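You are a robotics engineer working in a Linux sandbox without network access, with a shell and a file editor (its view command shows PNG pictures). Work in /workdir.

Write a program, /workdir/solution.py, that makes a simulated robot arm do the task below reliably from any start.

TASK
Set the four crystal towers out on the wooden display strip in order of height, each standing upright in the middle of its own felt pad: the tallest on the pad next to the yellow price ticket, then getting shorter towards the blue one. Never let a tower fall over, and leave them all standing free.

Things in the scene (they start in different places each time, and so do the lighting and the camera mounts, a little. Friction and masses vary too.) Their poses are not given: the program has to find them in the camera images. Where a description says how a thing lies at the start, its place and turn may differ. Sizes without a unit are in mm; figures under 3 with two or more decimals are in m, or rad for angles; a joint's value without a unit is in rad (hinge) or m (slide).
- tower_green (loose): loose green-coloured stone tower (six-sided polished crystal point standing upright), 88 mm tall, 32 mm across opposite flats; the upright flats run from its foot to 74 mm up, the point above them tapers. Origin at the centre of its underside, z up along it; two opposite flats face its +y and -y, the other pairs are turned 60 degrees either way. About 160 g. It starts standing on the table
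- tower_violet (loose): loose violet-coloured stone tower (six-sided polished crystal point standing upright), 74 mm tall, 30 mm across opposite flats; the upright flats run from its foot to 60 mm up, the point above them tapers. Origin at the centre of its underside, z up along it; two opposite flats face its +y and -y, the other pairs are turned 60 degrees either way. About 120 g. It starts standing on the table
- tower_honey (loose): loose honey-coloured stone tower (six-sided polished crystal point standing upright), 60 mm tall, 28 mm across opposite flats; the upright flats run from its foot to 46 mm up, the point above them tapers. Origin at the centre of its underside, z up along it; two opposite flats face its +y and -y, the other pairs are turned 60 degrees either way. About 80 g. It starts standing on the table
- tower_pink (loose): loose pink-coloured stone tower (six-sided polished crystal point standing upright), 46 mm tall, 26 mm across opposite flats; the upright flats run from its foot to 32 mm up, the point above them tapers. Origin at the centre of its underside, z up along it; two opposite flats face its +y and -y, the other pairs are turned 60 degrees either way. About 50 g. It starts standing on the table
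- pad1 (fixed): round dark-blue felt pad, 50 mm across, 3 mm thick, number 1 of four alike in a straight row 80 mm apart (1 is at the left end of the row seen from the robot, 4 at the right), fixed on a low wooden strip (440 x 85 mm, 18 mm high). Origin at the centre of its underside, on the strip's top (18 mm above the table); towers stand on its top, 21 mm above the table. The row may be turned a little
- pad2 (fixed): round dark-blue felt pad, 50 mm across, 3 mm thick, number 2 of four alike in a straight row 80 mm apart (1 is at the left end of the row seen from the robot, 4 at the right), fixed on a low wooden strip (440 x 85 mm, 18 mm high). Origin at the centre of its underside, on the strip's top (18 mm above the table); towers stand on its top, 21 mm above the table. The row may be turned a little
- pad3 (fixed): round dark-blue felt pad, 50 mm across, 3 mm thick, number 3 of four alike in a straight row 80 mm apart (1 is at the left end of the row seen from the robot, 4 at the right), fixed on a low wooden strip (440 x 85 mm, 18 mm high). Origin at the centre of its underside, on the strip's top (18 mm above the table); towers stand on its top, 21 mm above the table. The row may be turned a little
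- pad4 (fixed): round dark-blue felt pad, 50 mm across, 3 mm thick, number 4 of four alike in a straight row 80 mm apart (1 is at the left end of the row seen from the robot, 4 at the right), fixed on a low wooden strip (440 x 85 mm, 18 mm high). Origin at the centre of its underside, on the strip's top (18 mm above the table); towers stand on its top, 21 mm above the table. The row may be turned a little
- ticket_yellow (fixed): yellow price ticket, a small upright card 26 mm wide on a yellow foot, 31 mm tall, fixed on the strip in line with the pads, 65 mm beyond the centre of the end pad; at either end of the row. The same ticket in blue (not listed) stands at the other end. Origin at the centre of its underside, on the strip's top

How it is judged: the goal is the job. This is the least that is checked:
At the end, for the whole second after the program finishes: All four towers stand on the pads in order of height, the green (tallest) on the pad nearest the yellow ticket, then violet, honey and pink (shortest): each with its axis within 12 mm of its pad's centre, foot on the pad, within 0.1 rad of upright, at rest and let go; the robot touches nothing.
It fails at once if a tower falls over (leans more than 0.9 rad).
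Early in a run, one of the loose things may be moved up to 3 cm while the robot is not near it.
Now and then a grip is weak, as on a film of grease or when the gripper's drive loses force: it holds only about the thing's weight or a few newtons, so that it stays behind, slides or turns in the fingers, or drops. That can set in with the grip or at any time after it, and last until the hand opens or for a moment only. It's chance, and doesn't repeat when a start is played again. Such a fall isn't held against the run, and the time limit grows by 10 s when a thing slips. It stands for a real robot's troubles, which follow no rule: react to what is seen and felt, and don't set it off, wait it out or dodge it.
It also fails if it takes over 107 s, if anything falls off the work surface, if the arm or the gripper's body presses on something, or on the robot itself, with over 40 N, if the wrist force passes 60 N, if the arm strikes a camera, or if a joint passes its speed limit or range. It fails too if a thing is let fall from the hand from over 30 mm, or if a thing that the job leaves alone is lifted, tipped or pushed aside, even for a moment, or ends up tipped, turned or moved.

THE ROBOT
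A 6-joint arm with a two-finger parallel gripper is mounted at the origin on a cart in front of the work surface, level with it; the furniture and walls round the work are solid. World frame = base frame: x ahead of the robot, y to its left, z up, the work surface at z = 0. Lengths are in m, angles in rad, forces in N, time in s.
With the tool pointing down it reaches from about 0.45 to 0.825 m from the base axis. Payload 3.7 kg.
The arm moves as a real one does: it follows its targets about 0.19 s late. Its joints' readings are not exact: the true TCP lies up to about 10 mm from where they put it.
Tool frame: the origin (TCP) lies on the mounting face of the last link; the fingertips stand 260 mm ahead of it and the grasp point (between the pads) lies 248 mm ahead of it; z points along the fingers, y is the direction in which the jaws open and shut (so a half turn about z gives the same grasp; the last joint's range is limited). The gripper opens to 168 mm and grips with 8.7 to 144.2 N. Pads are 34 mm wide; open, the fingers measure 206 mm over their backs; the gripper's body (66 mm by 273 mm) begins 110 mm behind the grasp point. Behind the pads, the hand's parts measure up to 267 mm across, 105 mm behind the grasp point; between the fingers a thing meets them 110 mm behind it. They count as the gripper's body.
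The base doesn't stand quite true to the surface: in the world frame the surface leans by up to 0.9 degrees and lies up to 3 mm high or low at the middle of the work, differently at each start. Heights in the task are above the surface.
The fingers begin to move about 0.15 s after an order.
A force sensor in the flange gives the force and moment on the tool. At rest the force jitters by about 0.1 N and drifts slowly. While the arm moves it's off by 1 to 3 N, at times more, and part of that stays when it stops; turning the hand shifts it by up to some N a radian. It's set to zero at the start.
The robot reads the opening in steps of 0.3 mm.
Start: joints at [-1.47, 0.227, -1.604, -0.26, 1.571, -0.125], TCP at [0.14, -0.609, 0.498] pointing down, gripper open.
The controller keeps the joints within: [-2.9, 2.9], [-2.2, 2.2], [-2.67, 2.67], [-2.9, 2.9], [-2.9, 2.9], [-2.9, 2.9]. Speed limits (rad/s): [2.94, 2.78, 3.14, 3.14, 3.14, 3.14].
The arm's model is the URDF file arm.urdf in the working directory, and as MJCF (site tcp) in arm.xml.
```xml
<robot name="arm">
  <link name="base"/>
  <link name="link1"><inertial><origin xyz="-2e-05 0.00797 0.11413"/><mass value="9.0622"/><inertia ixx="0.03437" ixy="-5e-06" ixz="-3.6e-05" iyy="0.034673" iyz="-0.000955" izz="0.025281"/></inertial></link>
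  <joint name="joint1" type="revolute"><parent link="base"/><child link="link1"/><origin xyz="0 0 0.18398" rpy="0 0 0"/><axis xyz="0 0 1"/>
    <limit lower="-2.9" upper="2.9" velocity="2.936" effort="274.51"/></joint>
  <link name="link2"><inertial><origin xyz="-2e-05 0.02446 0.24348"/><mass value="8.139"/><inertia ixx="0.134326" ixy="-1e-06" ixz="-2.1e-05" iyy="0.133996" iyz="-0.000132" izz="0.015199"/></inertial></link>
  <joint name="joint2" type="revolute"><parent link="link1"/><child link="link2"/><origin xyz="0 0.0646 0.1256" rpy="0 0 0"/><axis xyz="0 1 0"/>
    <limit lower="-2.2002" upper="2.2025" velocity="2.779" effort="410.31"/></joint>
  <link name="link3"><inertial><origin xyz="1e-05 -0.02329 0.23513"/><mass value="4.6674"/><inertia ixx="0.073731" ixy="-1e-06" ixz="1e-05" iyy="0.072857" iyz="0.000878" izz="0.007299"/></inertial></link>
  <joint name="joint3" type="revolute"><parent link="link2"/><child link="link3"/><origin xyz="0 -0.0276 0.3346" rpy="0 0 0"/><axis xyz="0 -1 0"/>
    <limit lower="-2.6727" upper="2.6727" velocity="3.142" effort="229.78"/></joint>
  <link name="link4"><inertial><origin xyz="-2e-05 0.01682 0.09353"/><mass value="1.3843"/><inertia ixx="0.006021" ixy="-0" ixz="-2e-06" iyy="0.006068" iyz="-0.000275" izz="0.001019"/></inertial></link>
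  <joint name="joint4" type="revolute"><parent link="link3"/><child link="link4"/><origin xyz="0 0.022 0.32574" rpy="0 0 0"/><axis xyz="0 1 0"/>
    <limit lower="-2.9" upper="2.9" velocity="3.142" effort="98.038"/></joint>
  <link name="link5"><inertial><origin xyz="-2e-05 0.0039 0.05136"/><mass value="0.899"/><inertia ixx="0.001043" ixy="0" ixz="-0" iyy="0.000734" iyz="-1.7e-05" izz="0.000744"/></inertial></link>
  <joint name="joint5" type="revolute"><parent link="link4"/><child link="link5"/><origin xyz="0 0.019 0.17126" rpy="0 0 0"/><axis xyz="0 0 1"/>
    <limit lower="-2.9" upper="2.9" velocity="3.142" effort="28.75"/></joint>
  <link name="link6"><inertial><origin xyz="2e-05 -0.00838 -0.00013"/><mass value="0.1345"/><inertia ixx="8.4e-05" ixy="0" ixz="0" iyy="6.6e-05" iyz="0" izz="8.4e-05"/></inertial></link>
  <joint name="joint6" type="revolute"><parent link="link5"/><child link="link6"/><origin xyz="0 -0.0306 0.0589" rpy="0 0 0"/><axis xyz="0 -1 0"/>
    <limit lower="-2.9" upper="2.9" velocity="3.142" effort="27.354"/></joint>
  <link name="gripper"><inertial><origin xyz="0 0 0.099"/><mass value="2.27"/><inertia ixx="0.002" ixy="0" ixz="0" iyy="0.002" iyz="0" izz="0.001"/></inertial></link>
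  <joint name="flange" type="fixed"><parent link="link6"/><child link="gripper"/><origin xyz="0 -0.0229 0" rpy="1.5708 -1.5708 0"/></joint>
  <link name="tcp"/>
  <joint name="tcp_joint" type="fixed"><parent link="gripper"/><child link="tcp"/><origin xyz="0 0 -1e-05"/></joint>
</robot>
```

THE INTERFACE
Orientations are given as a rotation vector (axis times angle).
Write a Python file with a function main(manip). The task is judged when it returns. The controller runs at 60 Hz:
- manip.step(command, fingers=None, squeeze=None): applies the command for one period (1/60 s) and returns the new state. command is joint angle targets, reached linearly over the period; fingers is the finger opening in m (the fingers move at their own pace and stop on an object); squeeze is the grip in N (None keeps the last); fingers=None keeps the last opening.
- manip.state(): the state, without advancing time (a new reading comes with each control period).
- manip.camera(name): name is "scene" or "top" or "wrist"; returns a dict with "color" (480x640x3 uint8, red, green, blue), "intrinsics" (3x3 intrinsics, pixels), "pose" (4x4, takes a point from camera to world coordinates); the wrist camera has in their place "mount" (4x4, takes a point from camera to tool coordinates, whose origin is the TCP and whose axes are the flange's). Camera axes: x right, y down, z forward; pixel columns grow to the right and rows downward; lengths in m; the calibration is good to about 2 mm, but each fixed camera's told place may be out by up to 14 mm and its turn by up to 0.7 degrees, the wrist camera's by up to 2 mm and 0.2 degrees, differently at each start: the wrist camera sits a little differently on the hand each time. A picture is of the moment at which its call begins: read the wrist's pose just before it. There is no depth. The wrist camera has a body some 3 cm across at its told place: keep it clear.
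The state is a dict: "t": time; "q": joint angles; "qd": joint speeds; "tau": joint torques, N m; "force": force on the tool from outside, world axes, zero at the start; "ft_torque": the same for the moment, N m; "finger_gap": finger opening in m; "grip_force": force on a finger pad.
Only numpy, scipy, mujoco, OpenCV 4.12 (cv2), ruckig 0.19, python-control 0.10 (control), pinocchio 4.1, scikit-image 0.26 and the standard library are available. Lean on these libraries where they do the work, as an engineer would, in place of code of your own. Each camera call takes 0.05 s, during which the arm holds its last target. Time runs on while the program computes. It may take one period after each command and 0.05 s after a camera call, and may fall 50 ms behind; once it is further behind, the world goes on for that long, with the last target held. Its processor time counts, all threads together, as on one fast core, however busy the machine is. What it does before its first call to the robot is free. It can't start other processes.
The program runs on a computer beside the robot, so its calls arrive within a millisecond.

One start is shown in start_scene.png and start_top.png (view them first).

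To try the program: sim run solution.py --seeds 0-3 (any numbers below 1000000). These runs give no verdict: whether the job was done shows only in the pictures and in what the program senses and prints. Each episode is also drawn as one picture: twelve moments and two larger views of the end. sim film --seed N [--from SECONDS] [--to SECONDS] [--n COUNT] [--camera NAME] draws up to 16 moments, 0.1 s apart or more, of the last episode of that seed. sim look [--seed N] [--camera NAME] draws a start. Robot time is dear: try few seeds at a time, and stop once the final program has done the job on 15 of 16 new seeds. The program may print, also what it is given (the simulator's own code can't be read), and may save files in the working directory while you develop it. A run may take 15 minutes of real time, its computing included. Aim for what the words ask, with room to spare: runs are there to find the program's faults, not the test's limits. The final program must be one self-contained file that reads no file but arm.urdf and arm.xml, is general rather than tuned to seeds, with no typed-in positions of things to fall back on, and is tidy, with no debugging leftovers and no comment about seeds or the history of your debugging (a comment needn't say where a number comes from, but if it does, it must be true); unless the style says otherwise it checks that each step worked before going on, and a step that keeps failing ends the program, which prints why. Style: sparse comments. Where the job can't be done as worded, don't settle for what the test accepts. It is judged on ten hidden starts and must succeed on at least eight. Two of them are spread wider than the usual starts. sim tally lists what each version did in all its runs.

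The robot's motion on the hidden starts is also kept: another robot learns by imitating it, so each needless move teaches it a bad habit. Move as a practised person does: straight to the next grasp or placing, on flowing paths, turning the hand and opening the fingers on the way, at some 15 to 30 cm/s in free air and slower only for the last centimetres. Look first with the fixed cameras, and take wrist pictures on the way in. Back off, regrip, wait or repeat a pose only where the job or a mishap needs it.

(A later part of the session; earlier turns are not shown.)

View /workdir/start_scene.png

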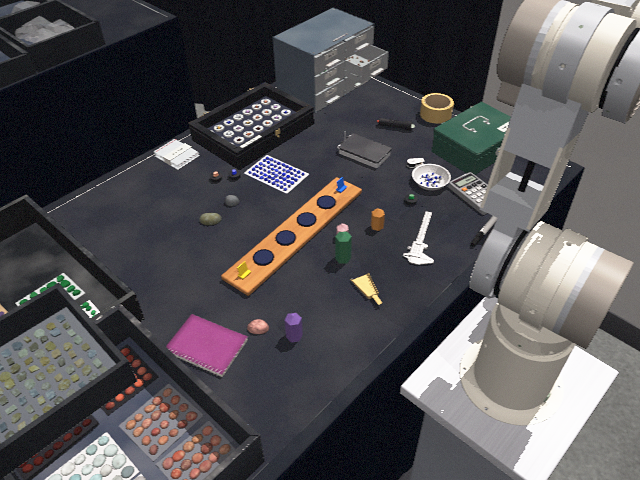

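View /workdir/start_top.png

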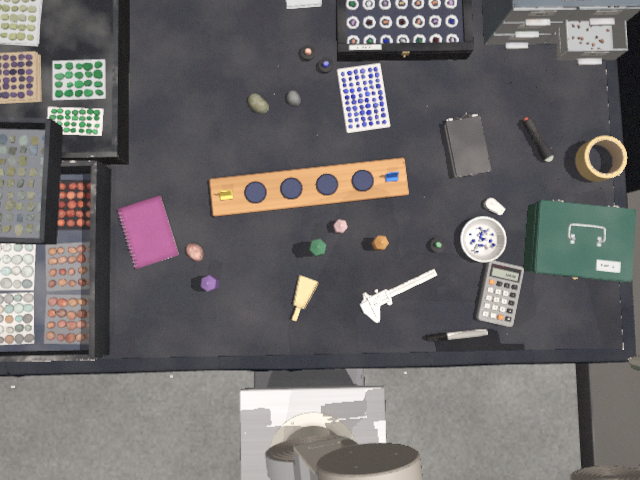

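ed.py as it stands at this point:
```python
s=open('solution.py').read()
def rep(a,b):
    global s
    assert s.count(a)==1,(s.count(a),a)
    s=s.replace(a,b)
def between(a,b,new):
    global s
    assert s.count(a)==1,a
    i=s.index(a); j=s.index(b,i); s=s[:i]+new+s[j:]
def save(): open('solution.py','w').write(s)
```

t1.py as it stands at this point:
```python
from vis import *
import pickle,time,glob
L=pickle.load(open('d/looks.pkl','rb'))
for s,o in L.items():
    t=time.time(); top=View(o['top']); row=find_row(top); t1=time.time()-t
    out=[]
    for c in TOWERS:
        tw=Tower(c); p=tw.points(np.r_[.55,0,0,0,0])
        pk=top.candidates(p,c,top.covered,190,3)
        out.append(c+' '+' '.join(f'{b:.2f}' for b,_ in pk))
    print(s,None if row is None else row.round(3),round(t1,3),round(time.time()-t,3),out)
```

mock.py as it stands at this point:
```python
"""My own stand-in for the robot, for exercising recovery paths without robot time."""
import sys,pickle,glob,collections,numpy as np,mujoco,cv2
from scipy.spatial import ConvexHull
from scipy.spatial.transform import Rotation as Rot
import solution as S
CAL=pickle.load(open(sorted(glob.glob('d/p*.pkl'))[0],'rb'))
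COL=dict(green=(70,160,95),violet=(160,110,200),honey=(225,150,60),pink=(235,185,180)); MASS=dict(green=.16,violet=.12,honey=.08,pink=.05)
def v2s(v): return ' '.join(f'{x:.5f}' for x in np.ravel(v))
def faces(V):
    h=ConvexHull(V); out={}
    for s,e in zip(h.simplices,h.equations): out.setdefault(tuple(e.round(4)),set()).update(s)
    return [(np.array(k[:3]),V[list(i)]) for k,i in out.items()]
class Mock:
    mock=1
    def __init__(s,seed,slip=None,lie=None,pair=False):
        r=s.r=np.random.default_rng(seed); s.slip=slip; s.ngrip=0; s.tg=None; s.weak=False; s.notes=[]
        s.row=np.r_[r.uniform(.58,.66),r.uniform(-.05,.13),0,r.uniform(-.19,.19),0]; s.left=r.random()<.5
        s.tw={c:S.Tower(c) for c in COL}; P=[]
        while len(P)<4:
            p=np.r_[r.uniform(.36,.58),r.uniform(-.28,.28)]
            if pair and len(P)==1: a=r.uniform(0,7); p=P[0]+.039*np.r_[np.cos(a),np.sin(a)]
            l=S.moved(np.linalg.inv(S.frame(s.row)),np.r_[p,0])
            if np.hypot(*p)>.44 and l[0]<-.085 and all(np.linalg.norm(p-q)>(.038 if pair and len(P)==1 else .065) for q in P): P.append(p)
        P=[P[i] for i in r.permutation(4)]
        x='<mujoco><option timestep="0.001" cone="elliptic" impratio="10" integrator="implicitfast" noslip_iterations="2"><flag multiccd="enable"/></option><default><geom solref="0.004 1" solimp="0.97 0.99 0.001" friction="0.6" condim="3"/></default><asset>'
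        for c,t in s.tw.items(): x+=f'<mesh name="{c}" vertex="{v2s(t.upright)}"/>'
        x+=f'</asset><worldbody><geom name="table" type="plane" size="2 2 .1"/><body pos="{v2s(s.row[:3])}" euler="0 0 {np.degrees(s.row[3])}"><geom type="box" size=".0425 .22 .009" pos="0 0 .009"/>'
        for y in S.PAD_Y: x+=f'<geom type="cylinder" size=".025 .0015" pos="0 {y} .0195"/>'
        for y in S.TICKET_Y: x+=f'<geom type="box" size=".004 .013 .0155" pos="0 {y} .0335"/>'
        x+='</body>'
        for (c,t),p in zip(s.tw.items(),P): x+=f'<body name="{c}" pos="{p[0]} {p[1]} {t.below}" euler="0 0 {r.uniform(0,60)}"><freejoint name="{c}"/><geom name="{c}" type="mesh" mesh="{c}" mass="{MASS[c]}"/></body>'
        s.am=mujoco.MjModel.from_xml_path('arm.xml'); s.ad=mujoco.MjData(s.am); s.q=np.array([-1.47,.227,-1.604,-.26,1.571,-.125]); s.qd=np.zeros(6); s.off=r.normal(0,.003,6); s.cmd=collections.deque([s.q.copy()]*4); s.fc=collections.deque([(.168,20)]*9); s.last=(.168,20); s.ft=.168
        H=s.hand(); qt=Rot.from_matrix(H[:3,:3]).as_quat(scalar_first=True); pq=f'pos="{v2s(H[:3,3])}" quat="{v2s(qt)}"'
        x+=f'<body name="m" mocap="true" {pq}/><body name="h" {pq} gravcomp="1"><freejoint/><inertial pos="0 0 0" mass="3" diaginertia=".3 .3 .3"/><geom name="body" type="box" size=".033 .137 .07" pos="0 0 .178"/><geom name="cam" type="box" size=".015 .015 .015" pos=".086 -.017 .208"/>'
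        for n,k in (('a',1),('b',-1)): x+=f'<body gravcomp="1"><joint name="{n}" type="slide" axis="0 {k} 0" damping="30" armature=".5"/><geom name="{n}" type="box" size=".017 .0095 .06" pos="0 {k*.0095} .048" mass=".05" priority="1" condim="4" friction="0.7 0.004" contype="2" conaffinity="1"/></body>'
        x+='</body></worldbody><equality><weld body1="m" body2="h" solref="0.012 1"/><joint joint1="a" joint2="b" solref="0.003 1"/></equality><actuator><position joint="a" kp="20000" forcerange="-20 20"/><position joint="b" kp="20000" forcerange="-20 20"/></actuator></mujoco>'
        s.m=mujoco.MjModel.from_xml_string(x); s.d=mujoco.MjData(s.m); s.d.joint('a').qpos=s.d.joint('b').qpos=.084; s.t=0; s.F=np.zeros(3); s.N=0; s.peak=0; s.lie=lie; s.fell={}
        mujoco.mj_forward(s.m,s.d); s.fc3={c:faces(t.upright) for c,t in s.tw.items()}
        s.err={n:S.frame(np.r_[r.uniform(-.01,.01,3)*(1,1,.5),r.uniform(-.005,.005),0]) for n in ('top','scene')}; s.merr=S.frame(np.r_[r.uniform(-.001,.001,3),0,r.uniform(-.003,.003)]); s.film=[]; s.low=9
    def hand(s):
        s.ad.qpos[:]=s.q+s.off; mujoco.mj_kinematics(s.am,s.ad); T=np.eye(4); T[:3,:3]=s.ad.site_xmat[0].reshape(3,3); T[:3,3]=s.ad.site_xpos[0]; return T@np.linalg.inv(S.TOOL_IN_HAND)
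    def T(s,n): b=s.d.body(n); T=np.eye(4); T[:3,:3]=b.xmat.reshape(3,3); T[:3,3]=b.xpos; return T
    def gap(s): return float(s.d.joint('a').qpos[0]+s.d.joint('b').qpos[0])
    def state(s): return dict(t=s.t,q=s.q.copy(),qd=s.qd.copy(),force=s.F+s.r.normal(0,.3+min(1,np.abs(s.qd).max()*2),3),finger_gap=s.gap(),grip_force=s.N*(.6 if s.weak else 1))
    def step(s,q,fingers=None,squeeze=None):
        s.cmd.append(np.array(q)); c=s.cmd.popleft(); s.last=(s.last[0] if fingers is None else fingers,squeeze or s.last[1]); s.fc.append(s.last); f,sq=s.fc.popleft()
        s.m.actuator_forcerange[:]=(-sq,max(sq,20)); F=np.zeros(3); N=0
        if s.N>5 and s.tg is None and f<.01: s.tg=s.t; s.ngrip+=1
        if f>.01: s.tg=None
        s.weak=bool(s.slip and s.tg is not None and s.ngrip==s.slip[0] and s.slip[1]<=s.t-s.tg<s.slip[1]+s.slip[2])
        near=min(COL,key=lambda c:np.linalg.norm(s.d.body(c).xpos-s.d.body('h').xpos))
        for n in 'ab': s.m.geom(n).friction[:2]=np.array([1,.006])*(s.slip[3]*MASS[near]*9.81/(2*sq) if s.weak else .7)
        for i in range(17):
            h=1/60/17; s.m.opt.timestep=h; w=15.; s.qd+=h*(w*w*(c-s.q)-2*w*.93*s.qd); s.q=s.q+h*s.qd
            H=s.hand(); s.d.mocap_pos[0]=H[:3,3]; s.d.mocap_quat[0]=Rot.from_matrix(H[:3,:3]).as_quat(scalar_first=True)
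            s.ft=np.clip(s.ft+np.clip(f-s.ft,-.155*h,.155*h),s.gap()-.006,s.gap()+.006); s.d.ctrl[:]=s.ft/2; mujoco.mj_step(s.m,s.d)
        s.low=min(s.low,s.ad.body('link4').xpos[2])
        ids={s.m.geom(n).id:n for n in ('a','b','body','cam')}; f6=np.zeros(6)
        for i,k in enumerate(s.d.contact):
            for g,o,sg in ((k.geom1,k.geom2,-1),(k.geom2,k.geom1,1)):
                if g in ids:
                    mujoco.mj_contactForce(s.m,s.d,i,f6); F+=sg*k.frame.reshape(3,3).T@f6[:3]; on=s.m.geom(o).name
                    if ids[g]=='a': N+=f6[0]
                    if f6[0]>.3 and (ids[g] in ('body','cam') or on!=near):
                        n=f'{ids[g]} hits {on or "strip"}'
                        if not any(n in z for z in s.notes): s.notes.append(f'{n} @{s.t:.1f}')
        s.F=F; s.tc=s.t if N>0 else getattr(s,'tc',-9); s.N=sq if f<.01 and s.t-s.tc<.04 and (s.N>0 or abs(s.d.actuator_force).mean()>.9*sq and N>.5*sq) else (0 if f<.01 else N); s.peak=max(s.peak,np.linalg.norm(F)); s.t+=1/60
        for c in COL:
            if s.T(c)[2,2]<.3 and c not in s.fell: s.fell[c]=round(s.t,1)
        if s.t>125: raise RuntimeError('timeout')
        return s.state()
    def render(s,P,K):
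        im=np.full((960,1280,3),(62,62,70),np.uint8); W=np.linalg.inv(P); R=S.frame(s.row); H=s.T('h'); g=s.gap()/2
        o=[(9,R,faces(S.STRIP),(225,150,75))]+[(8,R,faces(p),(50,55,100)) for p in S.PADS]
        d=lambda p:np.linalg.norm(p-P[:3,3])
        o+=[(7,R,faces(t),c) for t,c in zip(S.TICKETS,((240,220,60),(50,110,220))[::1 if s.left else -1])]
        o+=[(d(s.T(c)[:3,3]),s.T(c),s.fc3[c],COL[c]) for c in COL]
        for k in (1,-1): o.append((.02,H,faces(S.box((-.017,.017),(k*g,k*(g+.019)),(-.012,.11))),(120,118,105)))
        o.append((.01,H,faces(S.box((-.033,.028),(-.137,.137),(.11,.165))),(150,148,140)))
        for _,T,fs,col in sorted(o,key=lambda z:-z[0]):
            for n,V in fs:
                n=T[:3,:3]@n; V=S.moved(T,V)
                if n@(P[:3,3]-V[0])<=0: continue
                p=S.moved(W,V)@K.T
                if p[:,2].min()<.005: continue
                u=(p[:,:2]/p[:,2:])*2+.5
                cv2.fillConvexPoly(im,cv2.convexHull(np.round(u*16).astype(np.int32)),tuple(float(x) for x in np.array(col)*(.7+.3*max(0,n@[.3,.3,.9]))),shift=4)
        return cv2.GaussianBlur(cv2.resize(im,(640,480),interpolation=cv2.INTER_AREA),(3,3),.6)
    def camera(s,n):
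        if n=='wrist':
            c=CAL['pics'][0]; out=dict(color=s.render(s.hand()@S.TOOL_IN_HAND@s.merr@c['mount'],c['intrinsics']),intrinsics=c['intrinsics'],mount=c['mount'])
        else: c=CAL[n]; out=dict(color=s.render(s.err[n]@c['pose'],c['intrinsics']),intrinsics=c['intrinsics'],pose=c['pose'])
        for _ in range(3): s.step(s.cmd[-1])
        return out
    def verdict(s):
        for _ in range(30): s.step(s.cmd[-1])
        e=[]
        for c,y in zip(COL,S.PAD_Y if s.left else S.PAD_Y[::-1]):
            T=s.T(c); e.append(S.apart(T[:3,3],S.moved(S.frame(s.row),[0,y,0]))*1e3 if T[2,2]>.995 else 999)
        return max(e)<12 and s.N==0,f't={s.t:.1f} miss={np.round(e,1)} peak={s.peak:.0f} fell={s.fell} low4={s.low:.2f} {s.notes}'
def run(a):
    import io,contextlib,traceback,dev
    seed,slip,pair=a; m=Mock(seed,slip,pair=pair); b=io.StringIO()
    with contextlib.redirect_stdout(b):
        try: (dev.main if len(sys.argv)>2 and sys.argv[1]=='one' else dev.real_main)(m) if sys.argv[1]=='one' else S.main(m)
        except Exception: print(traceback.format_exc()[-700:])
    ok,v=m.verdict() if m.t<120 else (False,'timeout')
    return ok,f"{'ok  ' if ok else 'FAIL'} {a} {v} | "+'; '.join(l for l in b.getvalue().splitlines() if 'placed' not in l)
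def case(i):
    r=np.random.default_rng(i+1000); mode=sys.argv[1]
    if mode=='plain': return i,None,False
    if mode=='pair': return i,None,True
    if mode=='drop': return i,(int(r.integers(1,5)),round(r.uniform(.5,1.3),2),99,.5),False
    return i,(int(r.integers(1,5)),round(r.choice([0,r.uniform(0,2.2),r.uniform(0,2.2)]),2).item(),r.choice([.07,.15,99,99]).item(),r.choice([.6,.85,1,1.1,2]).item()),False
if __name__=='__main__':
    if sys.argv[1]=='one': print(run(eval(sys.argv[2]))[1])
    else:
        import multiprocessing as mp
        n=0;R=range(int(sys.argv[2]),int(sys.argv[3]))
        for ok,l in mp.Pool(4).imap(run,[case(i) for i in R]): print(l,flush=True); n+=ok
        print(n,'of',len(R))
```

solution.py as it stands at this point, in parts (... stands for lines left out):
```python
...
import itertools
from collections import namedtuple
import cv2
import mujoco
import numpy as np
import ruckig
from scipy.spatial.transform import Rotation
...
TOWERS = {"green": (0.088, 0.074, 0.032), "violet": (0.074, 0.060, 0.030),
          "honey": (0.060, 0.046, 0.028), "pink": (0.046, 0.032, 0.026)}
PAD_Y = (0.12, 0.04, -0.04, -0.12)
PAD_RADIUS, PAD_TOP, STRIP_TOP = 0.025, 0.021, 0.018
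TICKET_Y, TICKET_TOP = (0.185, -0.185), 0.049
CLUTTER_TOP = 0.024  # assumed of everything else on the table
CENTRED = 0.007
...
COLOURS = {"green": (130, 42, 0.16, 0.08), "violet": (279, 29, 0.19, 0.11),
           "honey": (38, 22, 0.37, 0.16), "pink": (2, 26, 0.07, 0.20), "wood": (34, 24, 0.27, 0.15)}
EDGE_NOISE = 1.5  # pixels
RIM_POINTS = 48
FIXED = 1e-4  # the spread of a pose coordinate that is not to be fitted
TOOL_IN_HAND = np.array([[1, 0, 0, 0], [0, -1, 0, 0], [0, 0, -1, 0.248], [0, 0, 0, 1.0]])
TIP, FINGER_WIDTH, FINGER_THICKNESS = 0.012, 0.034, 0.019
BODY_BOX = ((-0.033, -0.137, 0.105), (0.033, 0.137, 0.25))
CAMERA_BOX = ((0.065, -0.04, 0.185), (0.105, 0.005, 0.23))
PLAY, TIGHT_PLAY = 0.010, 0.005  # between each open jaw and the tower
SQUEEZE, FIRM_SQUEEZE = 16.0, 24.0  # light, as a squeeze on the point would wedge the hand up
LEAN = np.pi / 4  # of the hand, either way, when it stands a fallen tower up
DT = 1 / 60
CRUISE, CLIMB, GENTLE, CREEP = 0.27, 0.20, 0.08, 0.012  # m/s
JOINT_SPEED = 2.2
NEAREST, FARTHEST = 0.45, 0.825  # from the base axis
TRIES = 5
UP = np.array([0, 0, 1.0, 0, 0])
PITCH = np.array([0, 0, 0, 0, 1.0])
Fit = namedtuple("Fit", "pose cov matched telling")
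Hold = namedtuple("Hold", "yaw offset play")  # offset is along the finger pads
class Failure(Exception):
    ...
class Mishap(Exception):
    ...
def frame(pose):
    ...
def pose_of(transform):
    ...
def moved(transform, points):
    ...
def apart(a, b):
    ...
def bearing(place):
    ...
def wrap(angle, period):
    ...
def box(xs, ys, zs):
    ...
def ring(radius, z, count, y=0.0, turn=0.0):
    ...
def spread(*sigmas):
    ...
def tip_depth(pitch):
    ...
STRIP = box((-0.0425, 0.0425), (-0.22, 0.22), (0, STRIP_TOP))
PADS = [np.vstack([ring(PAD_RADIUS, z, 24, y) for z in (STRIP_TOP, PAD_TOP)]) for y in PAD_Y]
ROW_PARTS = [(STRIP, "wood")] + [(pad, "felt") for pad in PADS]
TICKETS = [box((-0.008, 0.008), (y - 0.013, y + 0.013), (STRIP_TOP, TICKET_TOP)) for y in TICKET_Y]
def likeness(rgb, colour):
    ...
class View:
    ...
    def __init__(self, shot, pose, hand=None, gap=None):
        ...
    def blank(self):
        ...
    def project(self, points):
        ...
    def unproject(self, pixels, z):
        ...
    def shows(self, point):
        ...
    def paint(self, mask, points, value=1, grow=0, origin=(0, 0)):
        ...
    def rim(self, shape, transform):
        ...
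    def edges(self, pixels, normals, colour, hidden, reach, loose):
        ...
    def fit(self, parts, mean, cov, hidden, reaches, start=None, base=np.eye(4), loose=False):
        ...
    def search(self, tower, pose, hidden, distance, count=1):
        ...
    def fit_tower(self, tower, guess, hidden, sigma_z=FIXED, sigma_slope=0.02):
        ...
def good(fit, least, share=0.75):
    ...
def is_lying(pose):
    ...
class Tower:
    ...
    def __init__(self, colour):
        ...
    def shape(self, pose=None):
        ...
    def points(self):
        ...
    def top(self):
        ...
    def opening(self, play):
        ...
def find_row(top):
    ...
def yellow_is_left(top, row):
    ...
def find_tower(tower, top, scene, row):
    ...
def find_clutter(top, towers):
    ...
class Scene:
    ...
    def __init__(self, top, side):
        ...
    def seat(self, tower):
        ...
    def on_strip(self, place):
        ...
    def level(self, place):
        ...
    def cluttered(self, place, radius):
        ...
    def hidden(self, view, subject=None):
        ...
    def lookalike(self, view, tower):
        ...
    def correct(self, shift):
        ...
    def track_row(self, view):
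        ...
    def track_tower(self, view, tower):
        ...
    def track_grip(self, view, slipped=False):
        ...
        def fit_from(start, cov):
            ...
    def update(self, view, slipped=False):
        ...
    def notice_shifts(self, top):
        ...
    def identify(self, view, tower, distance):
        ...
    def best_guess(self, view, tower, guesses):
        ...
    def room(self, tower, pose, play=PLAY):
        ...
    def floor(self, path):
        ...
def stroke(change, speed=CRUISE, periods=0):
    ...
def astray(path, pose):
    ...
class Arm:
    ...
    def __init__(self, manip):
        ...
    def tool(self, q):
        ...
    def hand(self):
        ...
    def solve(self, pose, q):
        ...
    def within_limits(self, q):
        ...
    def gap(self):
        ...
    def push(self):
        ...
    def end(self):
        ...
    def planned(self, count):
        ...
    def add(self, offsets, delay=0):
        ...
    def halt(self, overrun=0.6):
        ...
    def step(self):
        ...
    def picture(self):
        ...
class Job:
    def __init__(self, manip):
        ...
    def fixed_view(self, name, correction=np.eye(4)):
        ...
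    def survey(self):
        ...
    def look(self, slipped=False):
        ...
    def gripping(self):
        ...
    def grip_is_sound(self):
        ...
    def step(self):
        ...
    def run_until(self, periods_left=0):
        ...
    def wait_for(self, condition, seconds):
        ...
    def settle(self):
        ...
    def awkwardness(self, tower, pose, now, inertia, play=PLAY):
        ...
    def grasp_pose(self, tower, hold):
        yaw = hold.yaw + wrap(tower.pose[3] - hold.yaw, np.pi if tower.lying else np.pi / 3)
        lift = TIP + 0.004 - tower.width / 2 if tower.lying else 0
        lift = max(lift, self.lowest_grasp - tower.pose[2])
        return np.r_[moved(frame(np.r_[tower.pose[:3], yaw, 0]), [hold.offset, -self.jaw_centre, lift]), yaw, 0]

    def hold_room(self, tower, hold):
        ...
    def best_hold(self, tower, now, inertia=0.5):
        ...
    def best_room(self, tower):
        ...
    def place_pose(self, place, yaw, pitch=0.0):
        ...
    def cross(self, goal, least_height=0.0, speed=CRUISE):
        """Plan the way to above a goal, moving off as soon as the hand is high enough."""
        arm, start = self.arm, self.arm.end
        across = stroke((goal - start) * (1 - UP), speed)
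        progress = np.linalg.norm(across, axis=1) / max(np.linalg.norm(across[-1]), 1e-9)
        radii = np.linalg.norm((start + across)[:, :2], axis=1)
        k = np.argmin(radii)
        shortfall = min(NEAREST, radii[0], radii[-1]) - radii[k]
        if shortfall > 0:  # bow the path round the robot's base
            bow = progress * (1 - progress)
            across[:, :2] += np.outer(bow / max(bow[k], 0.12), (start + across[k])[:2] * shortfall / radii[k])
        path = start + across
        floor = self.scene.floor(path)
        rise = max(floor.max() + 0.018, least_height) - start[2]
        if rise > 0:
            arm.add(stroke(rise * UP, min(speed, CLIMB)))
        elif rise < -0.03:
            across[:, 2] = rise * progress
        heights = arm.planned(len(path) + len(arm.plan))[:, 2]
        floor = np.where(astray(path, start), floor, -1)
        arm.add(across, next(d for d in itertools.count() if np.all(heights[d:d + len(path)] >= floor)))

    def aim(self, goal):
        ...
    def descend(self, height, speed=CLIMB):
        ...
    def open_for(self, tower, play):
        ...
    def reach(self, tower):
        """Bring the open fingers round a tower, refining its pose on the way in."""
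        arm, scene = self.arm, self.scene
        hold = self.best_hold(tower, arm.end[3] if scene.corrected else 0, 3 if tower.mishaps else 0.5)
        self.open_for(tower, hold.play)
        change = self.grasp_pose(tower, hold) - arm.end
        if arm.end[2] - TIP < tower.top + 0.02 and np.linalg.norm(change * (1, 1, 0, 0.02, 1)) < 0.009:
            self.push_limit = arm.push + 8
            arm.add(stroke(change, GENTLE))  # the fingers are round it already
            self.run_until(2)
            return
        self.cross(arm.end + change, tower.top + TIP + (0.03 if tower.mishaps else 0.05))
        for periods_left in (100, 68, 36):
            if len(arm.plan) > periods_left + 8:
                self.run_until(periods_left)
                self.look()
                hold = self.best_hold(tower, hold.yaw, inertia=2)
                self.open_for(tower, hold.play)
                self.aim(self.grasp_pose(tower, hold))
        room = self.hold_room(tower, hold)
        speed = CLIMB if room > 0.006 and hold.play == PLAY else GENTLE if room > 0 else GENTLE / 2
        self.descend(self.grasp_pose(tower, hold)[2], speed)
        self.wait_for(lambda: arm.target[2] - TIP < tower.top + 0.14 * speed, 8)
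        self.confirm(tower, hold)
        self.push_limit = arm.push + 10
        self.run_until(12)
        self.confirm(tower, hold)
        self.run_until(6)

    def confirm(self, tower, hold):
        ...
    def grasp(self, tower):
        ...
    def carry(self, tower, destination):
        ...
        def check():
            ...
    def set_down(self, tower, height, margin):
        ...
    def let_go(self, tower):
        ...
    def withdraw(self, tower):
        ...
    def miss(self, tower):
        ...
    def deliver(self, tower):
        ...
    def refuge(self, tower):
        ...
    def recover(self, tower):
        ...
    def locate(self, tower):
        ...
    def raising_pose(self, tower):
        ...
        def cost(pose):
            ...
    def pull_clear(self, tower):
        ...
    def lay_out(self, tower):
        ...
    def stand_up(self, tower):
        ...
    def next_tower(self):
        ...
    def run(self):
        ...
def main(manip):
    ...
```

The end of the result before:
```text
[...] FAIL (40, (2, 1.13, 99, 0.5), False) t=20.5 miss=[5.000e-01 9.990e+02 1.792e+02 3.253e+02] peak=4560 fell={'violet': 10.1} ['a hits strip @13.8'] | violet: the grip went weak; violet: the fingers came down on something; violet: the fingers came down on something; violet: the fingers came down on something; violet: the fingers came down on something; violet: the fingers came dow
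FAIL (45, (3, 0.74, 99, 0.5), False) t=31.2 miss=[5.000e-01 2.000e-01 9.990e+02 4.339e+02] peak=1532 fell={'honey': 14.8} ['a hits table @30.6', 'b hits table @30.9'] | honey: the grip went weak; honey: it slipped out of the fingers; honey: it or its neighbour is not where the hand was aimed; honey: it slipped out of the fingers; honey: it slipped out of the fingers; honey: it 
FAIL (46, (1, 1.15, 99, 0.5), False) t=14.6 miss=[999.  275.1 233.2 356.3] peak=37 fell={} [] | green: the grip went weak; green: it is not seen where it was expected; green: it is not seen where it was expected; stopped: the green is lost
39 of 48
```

```bash
cd /workdir; sim run dev_lay.py --seeds 3
```

```text
seed 3: ran (51.42 s, 1.5 s of it while the program computed)
  peaks (forces smoothed over 0.04 s; joint_speed as a share of its limit): {'wrist_N': 40.41, 'joint_speed': 0.49}
  printed:
    spot [0.42994475 0.10219922 0.0141804  1.80416841 0.        ]
    swung 11.7833
    found [0.43818122 0.10450539 0.0041225  1.8207376  1.55440791] True
    green tower placed, seen 2.0 mm from the middle of its pad
    violet tower placed, seen 1.8 mm from the middle of its pad
    honey tower placed, seen 1.9 mm from the middle of its pad
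    pink tower placed, seen 1.6 mm from the middle of its pad
    d/r1705029.pkl
seed 3 drawn, picture: /workdir/pics/film_18_3.png
1 run
```

```bash
cd /workdir; python an.py - 13 34 | sed 's/row\[[^]]*\]//' | cut -c1-190; sim film --seed 3 --from 15 --to 30 --n 16
```

View /workdir/m.png

View /workdir/p.png

```text
14.22 locate violet
15.85 stand_up violet
15.85 reach violet
   16.45 cpu21 seen vh   hand[ 441.6  104.1   95.3 1817. ]  violet[ 438.3  105.2    5.2 1818.8 1541.6] 
   16.72 cpu24 seen vh   hand[ 439.9  104.6   36.1 1820.2]  violet[ 438.5  106.     6.8 1816.6 1535.5] 
16.88 grasp violet
18.83 set_down violet
20.08 let_go violet
   20.98 cpu18 seen vh   hand[ 470.3  155.4   35.4 1591.2]  violet[ 470.4  155.3    6.9 1582.4 1570.8] 
23.05 grasp violet
   26.27 cpu16 seen vh   hand[ 470.6  149.    66.4 1582.8]  violet[ 471.4  155.2   74.7 1581.1  -10.7] grip[ 10.3  -0.9   1.6  -2.4 765.5]
26.27 set_down violet
27.67 let_go violet
27.88 withdraw violet
   28.28 cpu22 seen vh   hand[ 468.4  149.6   34.  1582.3]  violet[ 471.8  157.3   28.5 2112.9   -0. ] 
28.28 reach green
   28.70 cpu21 seen vh   hand[ 471.2  142.9  112.2 1560.5]  green[ 467.   -40.6   31.3 -130.1    0. ] 
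   29.23 cpu29 seen vh   hand[ 469.    56.7  140.1 1259. ]  green[ 464.9  -42.    32.8 -134.1    0. ] 
   29.63 cpu36 seen gv   hand[ 468.1  -16.7  135.3 1000.9]  green[464.  -41.9  32.8 -93.8   0. ] 
   30.05 cpu20 seen g    hand[466.  -41.6  64.5 937.5]  green[464.2 -41.7  33.3 -93.7   0. ] 
30.15 grasp green
30.48 carry green
   30.93 cpu18 seen g    hand[461.7 -41.   48.6 953.2]  green[461.5 -41.4  45.4 954.6   1.5] grip[-0.4 -0.1 -3.2  1.4 -1.3]
   31.30 cpu15 seen g    hand[503.1 -43.8  92.3 954.1]  green[503.  -44.2  89.  957.2  -4.3] grip[-0.4 -0.1 -3.4  3.1 -0.6]
   31.73 cpu16 seen g    hand[599.8 -46.4  83.7 955.2]  green[599.8 -46.8  80.5 959.2  -3.3] grip[-0.4 -0.2 -3.2  4.  -2.9]
31.73 set_down green
32.52 let_go green
32.73 withdraw green
   33.10 cpu20 seen g    hand[613.6 -47.   64.  953.5]  green[616.3 -47.8  55.1 967.1  -0. ] 
33.10 reach violet
   33.45 cpu17 seen      hand[614.  -45.4 122.9 936.8]  violet[ 471.1  156.6   26.8 2103.1   -0. ] 
   33.98 cpu20 seen v    hand[551.4  44.8 142.3 524.6]  violet[ 470.8  154.8   26.6 2106.3   -0. ] 
picture: /workdir/pics/part_0_3.png
```

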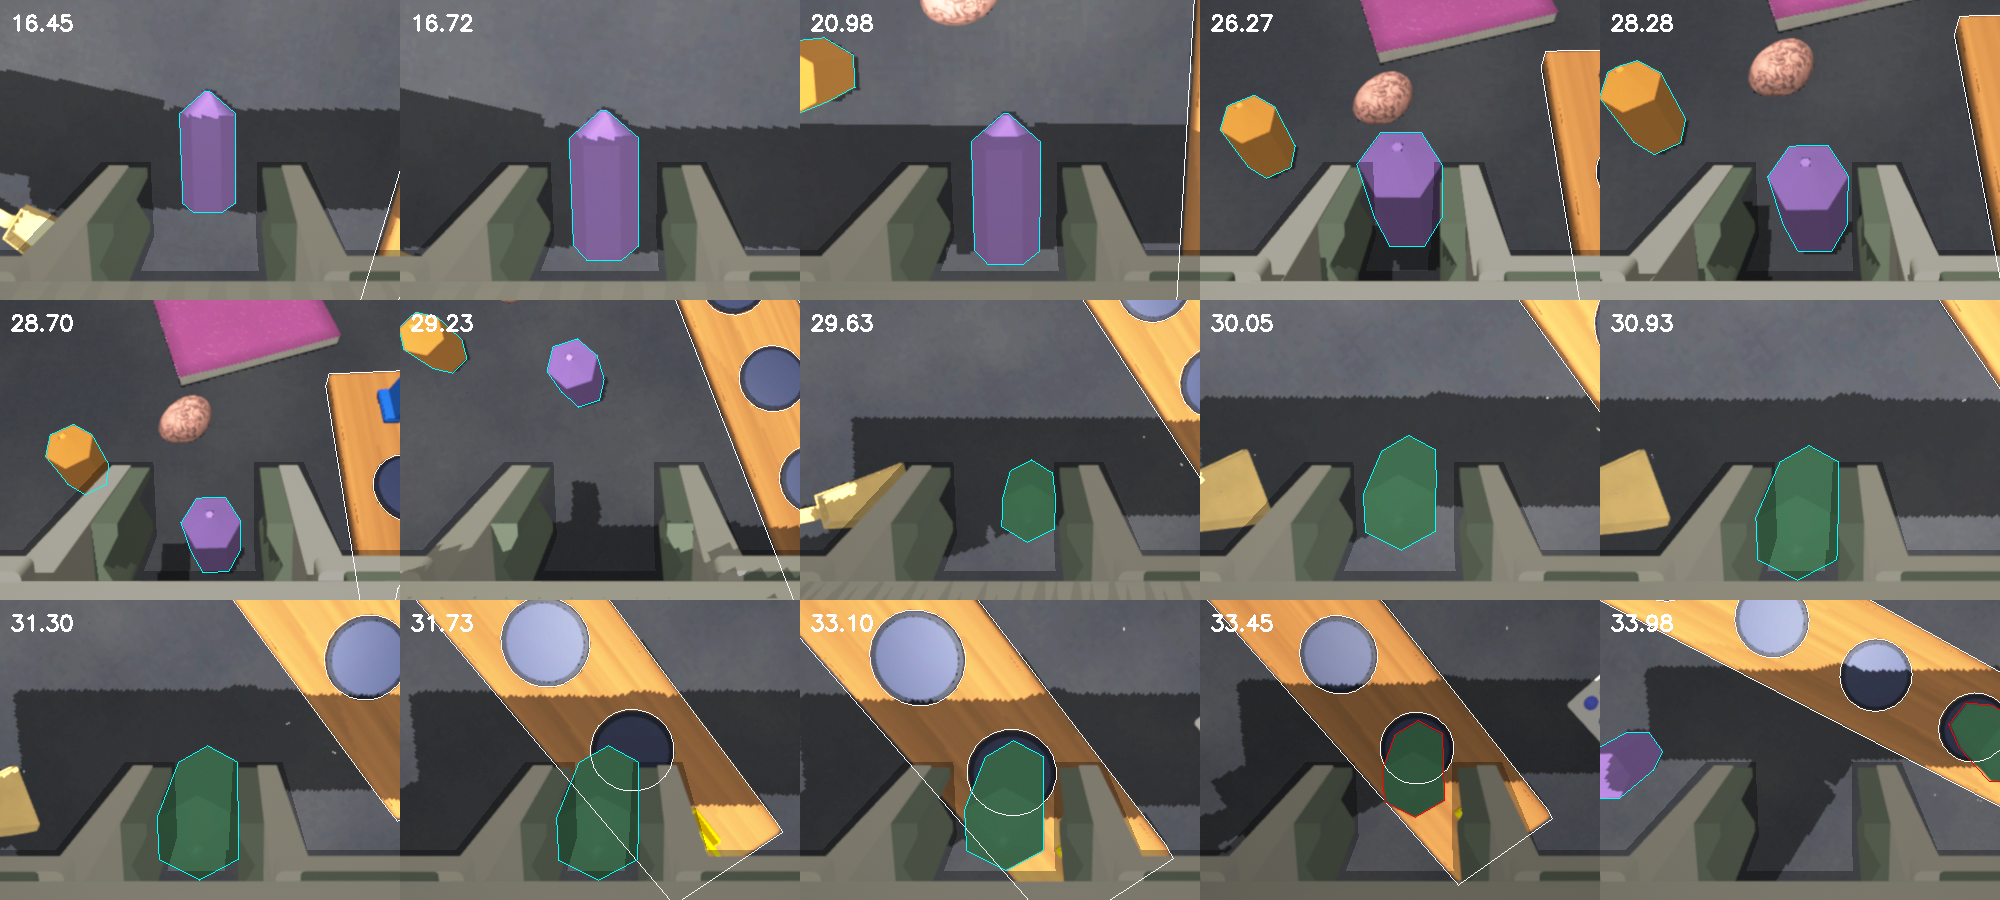

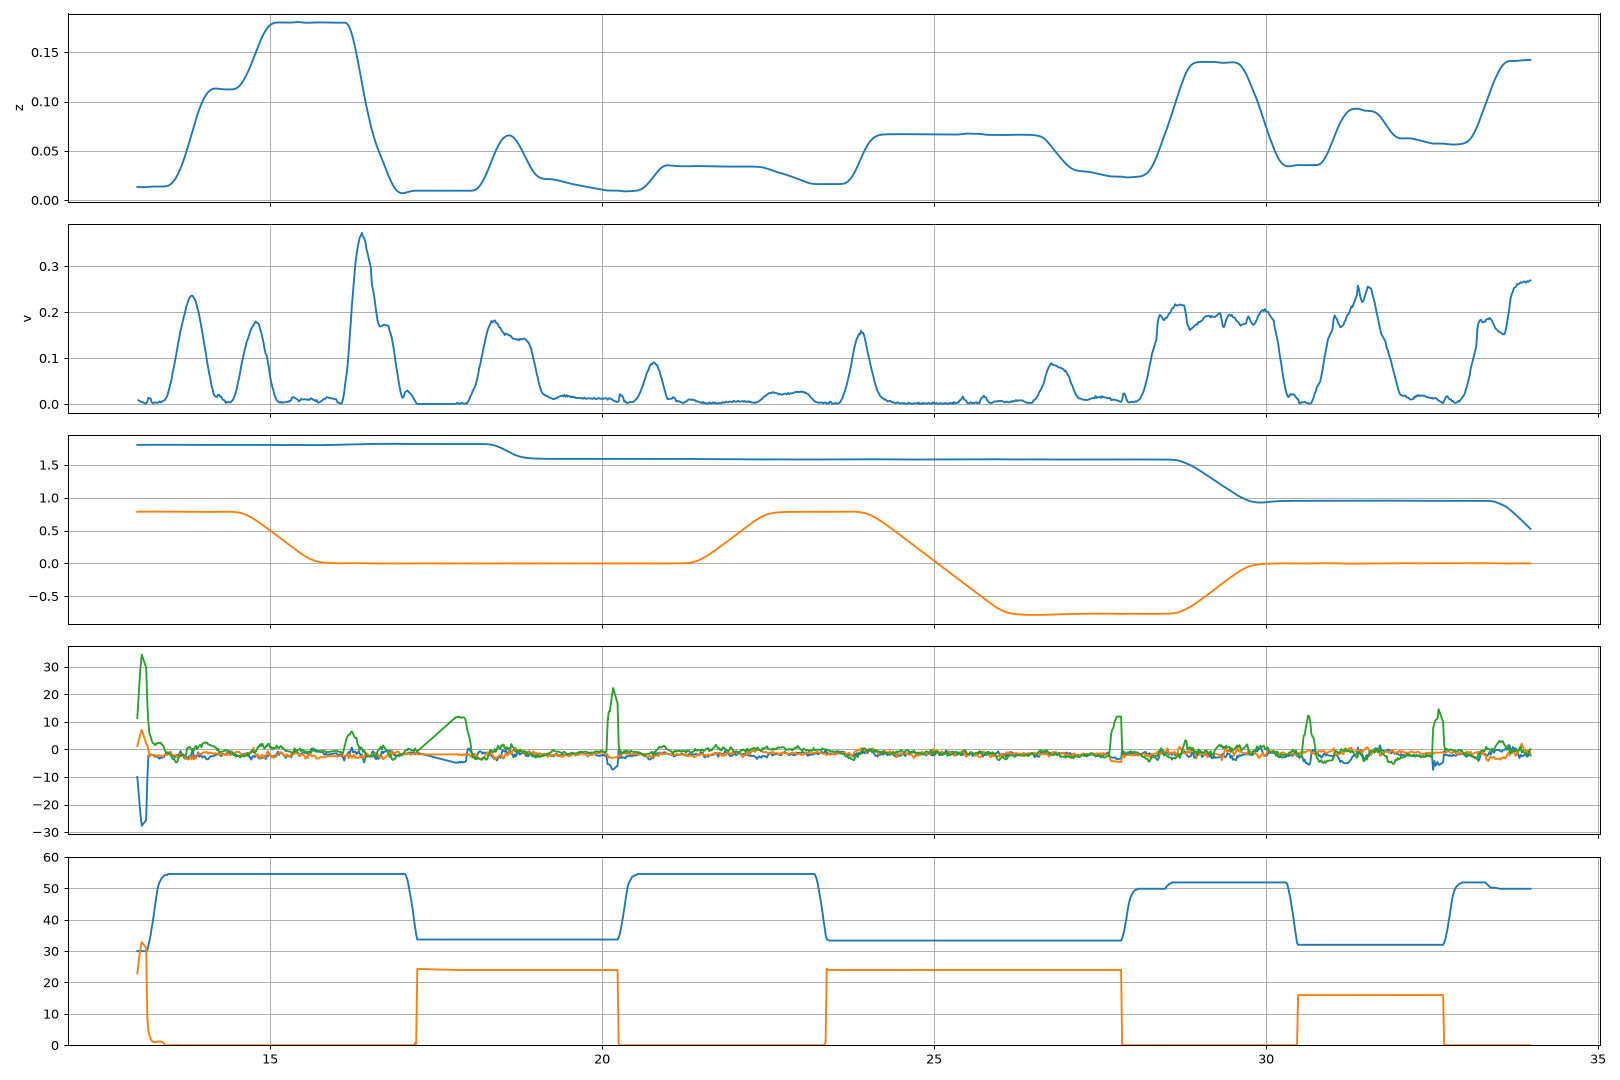

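```bash
cd /workdir; export OMP_NUM_THREADS=1 OPENBLAS_NUM_THREADS=1; python - <<'E'
from ed import *
rep("        elif rise < -0.03:\n","        elif 0.03 < -rise < 0.5 * apart(goal, start):\n")
rep("speed = CLIMB if room > 0.006 and hold.play == PLAY else GENTLE if room > 0 else GENTLE / 2","easy = room > 0.006 and hold.play == PLAY and not tower.dropped and not tower.lying\n        speed = CLIMB if easy else GENTLE if room > 0.002 else GENTLE / 3")
rep("lift = TIP + 0.004 - tower.width / 2","lift = TIP + 0.005 - tower.width / 2")
save()
E
cat > t6.py <<'E'
from solution import *
import pickle
L=pickle.load(open('d/looks.pkl','rb')); r=np.random.default_rng(0); bad=0;n=0
for s,o in L.items():
    V=lambda k,g:View({**o[k],'color':np.clip(o[k]['color']*g,0,255).astype(np.uint8)},o[k]['pose'])
    ref=Scene(V('top',1),V('scene',1))
    for i in range(8):
        g=r.uniform(.6,1.3)*r.uniform(.9,1.1,3); n+=1
        try:
            S=Scene(V('top',g),V('scene',g)); e=[apart(a.pose,b.pose) for a,b in zip(S.towers,ref.towers)]
            if max(e)>.005 or S.towers[0].pad!=ref.towers[0].pad or apart(S.row,ref.row)>.003: print(s,g.round(2),np.round(e,3)); bad+=1
        except Mishap as m: print(s,g.round(2),m); bad+=1
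print(bad,n)
E
python t6.py; sed -i 's/solref="0.004 1" solimp="0.97 0.99 0.001"/solref="0.003 1" solimp="0.98 0.995 0.001"/' mock.py; python mkdev.py;  python mock.py drop 0 48 | grep -v "^ok" | sed 's/low4=[0-9.]* //; s/ tower//g' | cut -c1-380
```

```bash
cd /workdir; sim run dev.py --seeds 100-107 | grep -v drawn
```

```text
10 [1.07 1.04 0.88] the violet tower was not found
10 [1.09 1.26 1.12] the pink tower was not found
11 [0.83 0.81 0.9 ] [0.001 0.001 0.    0.551]
12 [0.84 0.76 0.88] the violet tower was not found
12 [0.79 0.88 0.93] [0.001 0.    0.    0.285]
13 [0.89 0.99 1.02] [0.   0.   0.   0.46]
13 [0.79 0.78 0.85] [0.   0.   0.   0.46]
13 [1.   1.16 1.11] the pink tower was not found
13 [1.14 1.34 1.14] the violet tower was not found
13 [0.83 0.92 0.85] the pink tower was not found
13 [0.74 0.84 0.74] the violet tower was not found
14 [1.01 1.06 0.92] the pink tower was not found
14 [1.17 1.35 1.15] the violet tower was not found
15 [0.85 0.86 0.95] [0.    0.    0.001 0.355]
15 [1.1  1.09 1.23] [0.    0.    0.    0.355]
15 [1.22 1.18 1.34] [0.    0.    0.001 0.355]
15 [0.77 0.88 0.87] [0.    0.    0.001 0.355]
15 [1.14 1.12 1.24] [0.    0.    0.    0.355]
15 [1.03 1.08 1.19] [0.    0.    0.    0.355]
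16 [0.89 1.06 0.98] the pink tower was not found
16 [0.77 0.85 0.77] the pink tower was not found
16 [1.02 1.1  0.92] the violet tower was not found
17 [1.24 1.21 1.13] the violet tower was not found
17 [0.8  0.77 0.73] the violet tower was not found
17 [0.69 0.63 0.62] the violet tower was not found
18 [1.11 1.26 1.28] [0.    0.    0.    0.246]
18 [1.12 1.23 1.1 ] the pink tower was not found
18 [0.8  0.93 0.95] [0.    0.    0.    0.246]
19 [1.25 1.11 1.28] [0.   0.   0.   0.22]
19 [1.06 1.04 1.19] [0.   0.   0.   0.22]
20 [0.99 1.07 0.91] the violet tower was not found
20 [1.05 1.02 1.13] [0.    0.    0.    0.134]
20 [0.82 0.93 0.8 ] the violet tower was not found
20 [0.87 0.89 1.03] [0.    0.    0.    0.134]
20 [0.94 0.98 1.04] [0.    0.    0.    0.134]
20 [0.96 0.95 0.81] the violet tower was not found
21 [0.59 0.66 0.61] the pink tower was not found
21 [0.59 0.68 0.59] the pink tower was not found
22 [1.17 1.15 1.01] the violet tower was not found
22 [0.81 0.68 0.67] the violet tower was not found
23 [0.92 1.02 0.91] the pink tower was not found
23 [1.02 1.19 1.12] the pink tower was not found
24 [0.73 0.81 0.83] [0.    0.    0.    0.307]
24 [1.23 1.17 1.35] [0.    0.001 0.    0.307]
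24 [1.12 1.15 1.26] [0.    0.    0.    0.307]
24 [0.92 0.9  1.04] [0.    0.    0.    0.307]
25 [0.61 0.57 0.67] [0.    0.    0.    0.398]
26 [1.22 1.12 1.29] [0.    0.001 0.    0.256]
26 [0.9  0.85 0.95] [0.    0.002 0.    0.256]
27 [1.03 1.06 1.16] [0.    0.    0.    0.577]
27 [0.77 0.84 0.78] the pink tower was not found
27 [0.63 0.69 0.64] the pink tower was not found
28 [0.64 0.71 0.66] the pink tower was not found
28 [1.06 1.18 1.04] the pink tower was not found
28 [1.1  1.   1.12] [0.    0.    0.    0.274]
29 [1.04 1.02 1.15] [0.    0.001 0.    0.331]
29 [1.05 1.17 1.09] the pink tower was not found
29 [0.58 0.59 0.65] [0.    0.001 0.    0.331]
30 [1.1  1.26 1.27] [0.    0.001 0.    0.339]
30 [0.79 0.88 0.8 ] the pink tower was not found
31 [0.79 0.87 0.83] [0.001 0.    0.    0.121]
31 [0.65 0.74 0.76] [0.001 0.    0.    0.121]
31 [1.11 1.24 1.11] the pink tower was not found
31 [1.07 1.24 1.16] the pink tower was not found
32 [0.89 1.03 0.89] the pink tower was not found
32 [0.76 0.77 0.67] [0.    0.001 0.    0.075]
33 [1.27 1.21 1.36] [0.    0.001 0.    0.583]
33 [1.14 1.13 1.26] [0.    0.    0.    0.583]
33 [1.21 1.05 1.19] the violet tower was not found
33 [0.9  0.97 0.99] [0.    0.    0.    0.583]
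33 [0.77 0.91 0.89] the violet tower was not found
33 [0.85 0.74 0.87] the violet tower was not found
34 [1.07 1.1  1.16] [0.01 0.   0.   0.  ]
34 [0.89 0.86 0.8 ] the violet tower was not found
34 [0.76 0.92 0.8 ] the violet tower was not found
34 [0.77 0.86 0.77] the violet tower was not found
34 [0.87 0.99 0.88] the violet tower was not found
35 [0.99 0.95 1.07] [0.    0.    0.    0.404]
36 [0.69 0.71 0.8 ] [0.    0.    0.    0.073]
36 [1.1  1.22 1.02] the violet tower was not found
37 [0.7  0.79 0.76] the pink tower was not found
37 [0.88 0.92 0.98] [0.    0.    0.    0.388]
38 [0.83 0.95 0.9 ] the pink tower was not found
38 [0.75 0.83 0.86] [0.    0.    0.    0.317]
38 [0.63 0.71 0.71] [0.    0.    0.    0.318]
39 [0.97 1.01 0.89] [0.    0.    0.    0.135]
39 [0.95 1.09 0.96] the pink tower was not found
39 [0.78 0.94 0.86] the pink tower was not found
88 240
FAIL (16, (3, 0.85, 99, 0.5), False) t=27.3 miss=[4.000e-01 3.000e-01 9.990e+02 1.635e+02] peak=3050 fell={'honey': 14.3} ['b hits strip @19.0'] | honey: the grip went weak; honey: it or its neighbour is not where the hand was aimed; honey: the fingers came down on something; honey: the fingers came down on something; honey: the fingers closed to -0 mm; honey: the fingers came 
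FAIL (25, (3, 1.0, 99, 0.5), False) t=20.3 miss=[7.000e-01 6.000e-01 9.990e+02 4.059e+02] peak=33 fell={'honey': 15.6} [] | honey: the grip went weak; stopped: the honey is lost
FAIL (29, (3, 1.16, 99, 0.5), False) t=27.8 miss=[4.000e-01 7.000e-01 9.990e+02 1.387e+02] peak=35 fell={} [] | honey: the grip went weak; honey: it is not seen where it was expected; honey: it is not seen where it was expected; honey: it is not seen where it was expected; honey: it is not seen where it was expected; honey: it is not seen where it was expected; stopped: the hon
FAIL (36, (2, 1.14, 99, 0.5), False) t=20.4 miss=[1.000e-01 9.990e+02 2.608e+02 1.451e+02] peak=4306 fell={'violet': 10.4} ['b hits strip @13.7'] | violet: the grip went weak; violet: the fingers came down on something; violet: the fingers came down on something; violet: the fingers came down on something; violet: the fingers came down on something; violet: the fingers came dow
FAIL (46, (1, 1.15, 99, 0.5), False) t=15.0 miss=[999.  275.1 233.2 356.3] peak=22 fell={} [] | green: the grip went weak; green: it is not seen where it was expected; green: it is not seen where it was expected; stopped: the green is lost
43 of 48
```

```text
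seed 100: ran (26.45 s, 0.22 s of it while the program computed)
  peaks (forces smoothed over 0.04 s; joint_speed as a share of its limit): {'wrist_N': 18.97, 'joint_speed': 0.35}
  printed:
    green tower: it is not seen where it was expected
    green tower placed, seen 2.1 mm from the middle of its pad
    violet tower placed, seen 2.9 mm from the middle of its pad
    honey tower placed, seen 2.6 mm from the middle of its pad
    pink tower placed, seen 1.9 mm from the middle of its pad
    d/r1734389.pkl
seed 101: ran (27.12 s, 0.17 s of it while the program computed)
  peaks (forces smoothed over 0.04 s; joint_speed as a share of its limit): {'wrist_N': 17.28, 'joint_speed': 0.48}
  printed:
    green tower placed, seen 1.0 mm from the middle of its pad
    violet tower: the grip went weak
    violet tower placed, seen 1.7 mm from the middle of its pad
    honey tower placed, seen 1.4 mm from the middle of its pad
    pink tower: the grip went weak
    pink tower placed, seen 1.9 mm from the middle of its pad
    d/r1731740.pkl
seed 102: ran (24.83 s, 0.17 s of it while the program computed)
  peaks (forces smoothed over 0.04 s; joint_speed as a share of its limit): {'wrist_N': 15.99, 'joint_speed': 0.35}
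  printed:
    green tower placed, seen 2.1 mm from the middle of its pad
    violet tower placed, seen 2.1 mm from the middle of its pad
    honey tower placed, seen 1.9 mm from the middle of its pad
    pink tower placed, seen 1.1 mm from the middle of its pad
    d/r1730016.pkl
seed 103: ran (24.57 s, 0.17 s of it while the program computed)
  peaks (forces smoothed over 0.04 s; joint_speed as a share of its limit): {'wrist_N': 25.39, 'joint_speed': 0.44}
  printed:
    green tower: it slid in the fingers
    green tower placed, seen 2.0 mm from the middle of its pad
    violet tower placed, seen 1.4 mm from the middle of its pad
    honey tower placed, seen 1.2 mm from the middle of its pad
    pink tower placed, seen 1.8 mm from the middle of its pad
    d/r1736106.pkl
seed 104: ran (24.39 s, 0.12 s of it while the program computed)
  peaks (forces smoothed over 0.04 s; joint_speed as a share of its limit): {'wrist_N': 14.29, 'joint_speed': 0.41}
  printed:
    green tower placed, seen 2.1 mm from the middle of its pad
    violet tower placed, seen 2.2 mm from the middle of its pad
    honey tower placed, seen 1.0 mm from the middle of its pad
    pink tower placed, seen 1.2 mm from the middle of its pad
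    d/r1734354.pkl
seed 105: ran (24.64 s, 0.09 s of it while the program computed)
  peaks (forces smoothed over 0.04 s; joint_speed as a share of its limit): {'wrist_N': 18.96, 'joint_speed': 0.42}
  printed:
    green tower placed, seen 2.0 mm from the middle of its pad
    violet tower placed, seen 2.0 mm from the middle of its pad
    honey tower placed, seen 1.2 mm from the middle of its pad
    pink tower placed, seen 1.4 mm from the middle of its pad
    d/r1738885.pkl
seed 106: ran (16.06 s, 2.17 s of it while the program computed)
  peaks (forces smoothed over 0.04 s; joint_speed as a share of its limit): {'wrist_N': 14.65, 'joint_speed': 0.43}
  printed:
    green tower: it is not seen as it was left
    stopped: the green tower is lost
    d/r1737117.pkl
seed 107: ran (24.73 s, 0.07 s of it while the program computed)
  peaks (forces smoothed over 0.04 s; joint_speed as a share of its limit): {'wrist_N': 14.68, 'joint_speed': 0.3}
  printed:
    green tower: it or its neighbour is not where the hand was aimed
    green tower placed, seen 1.6 mm from the middle of its pad
    violet tower placed, seen 1.3 mm from the middle of its pad
    honey tower placed, seen 1.5 mm from the middle of its pad
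    pink tower placed, seen 1.6 mm from the middle of its pad
    d/r1738605.pkl
8 run
```

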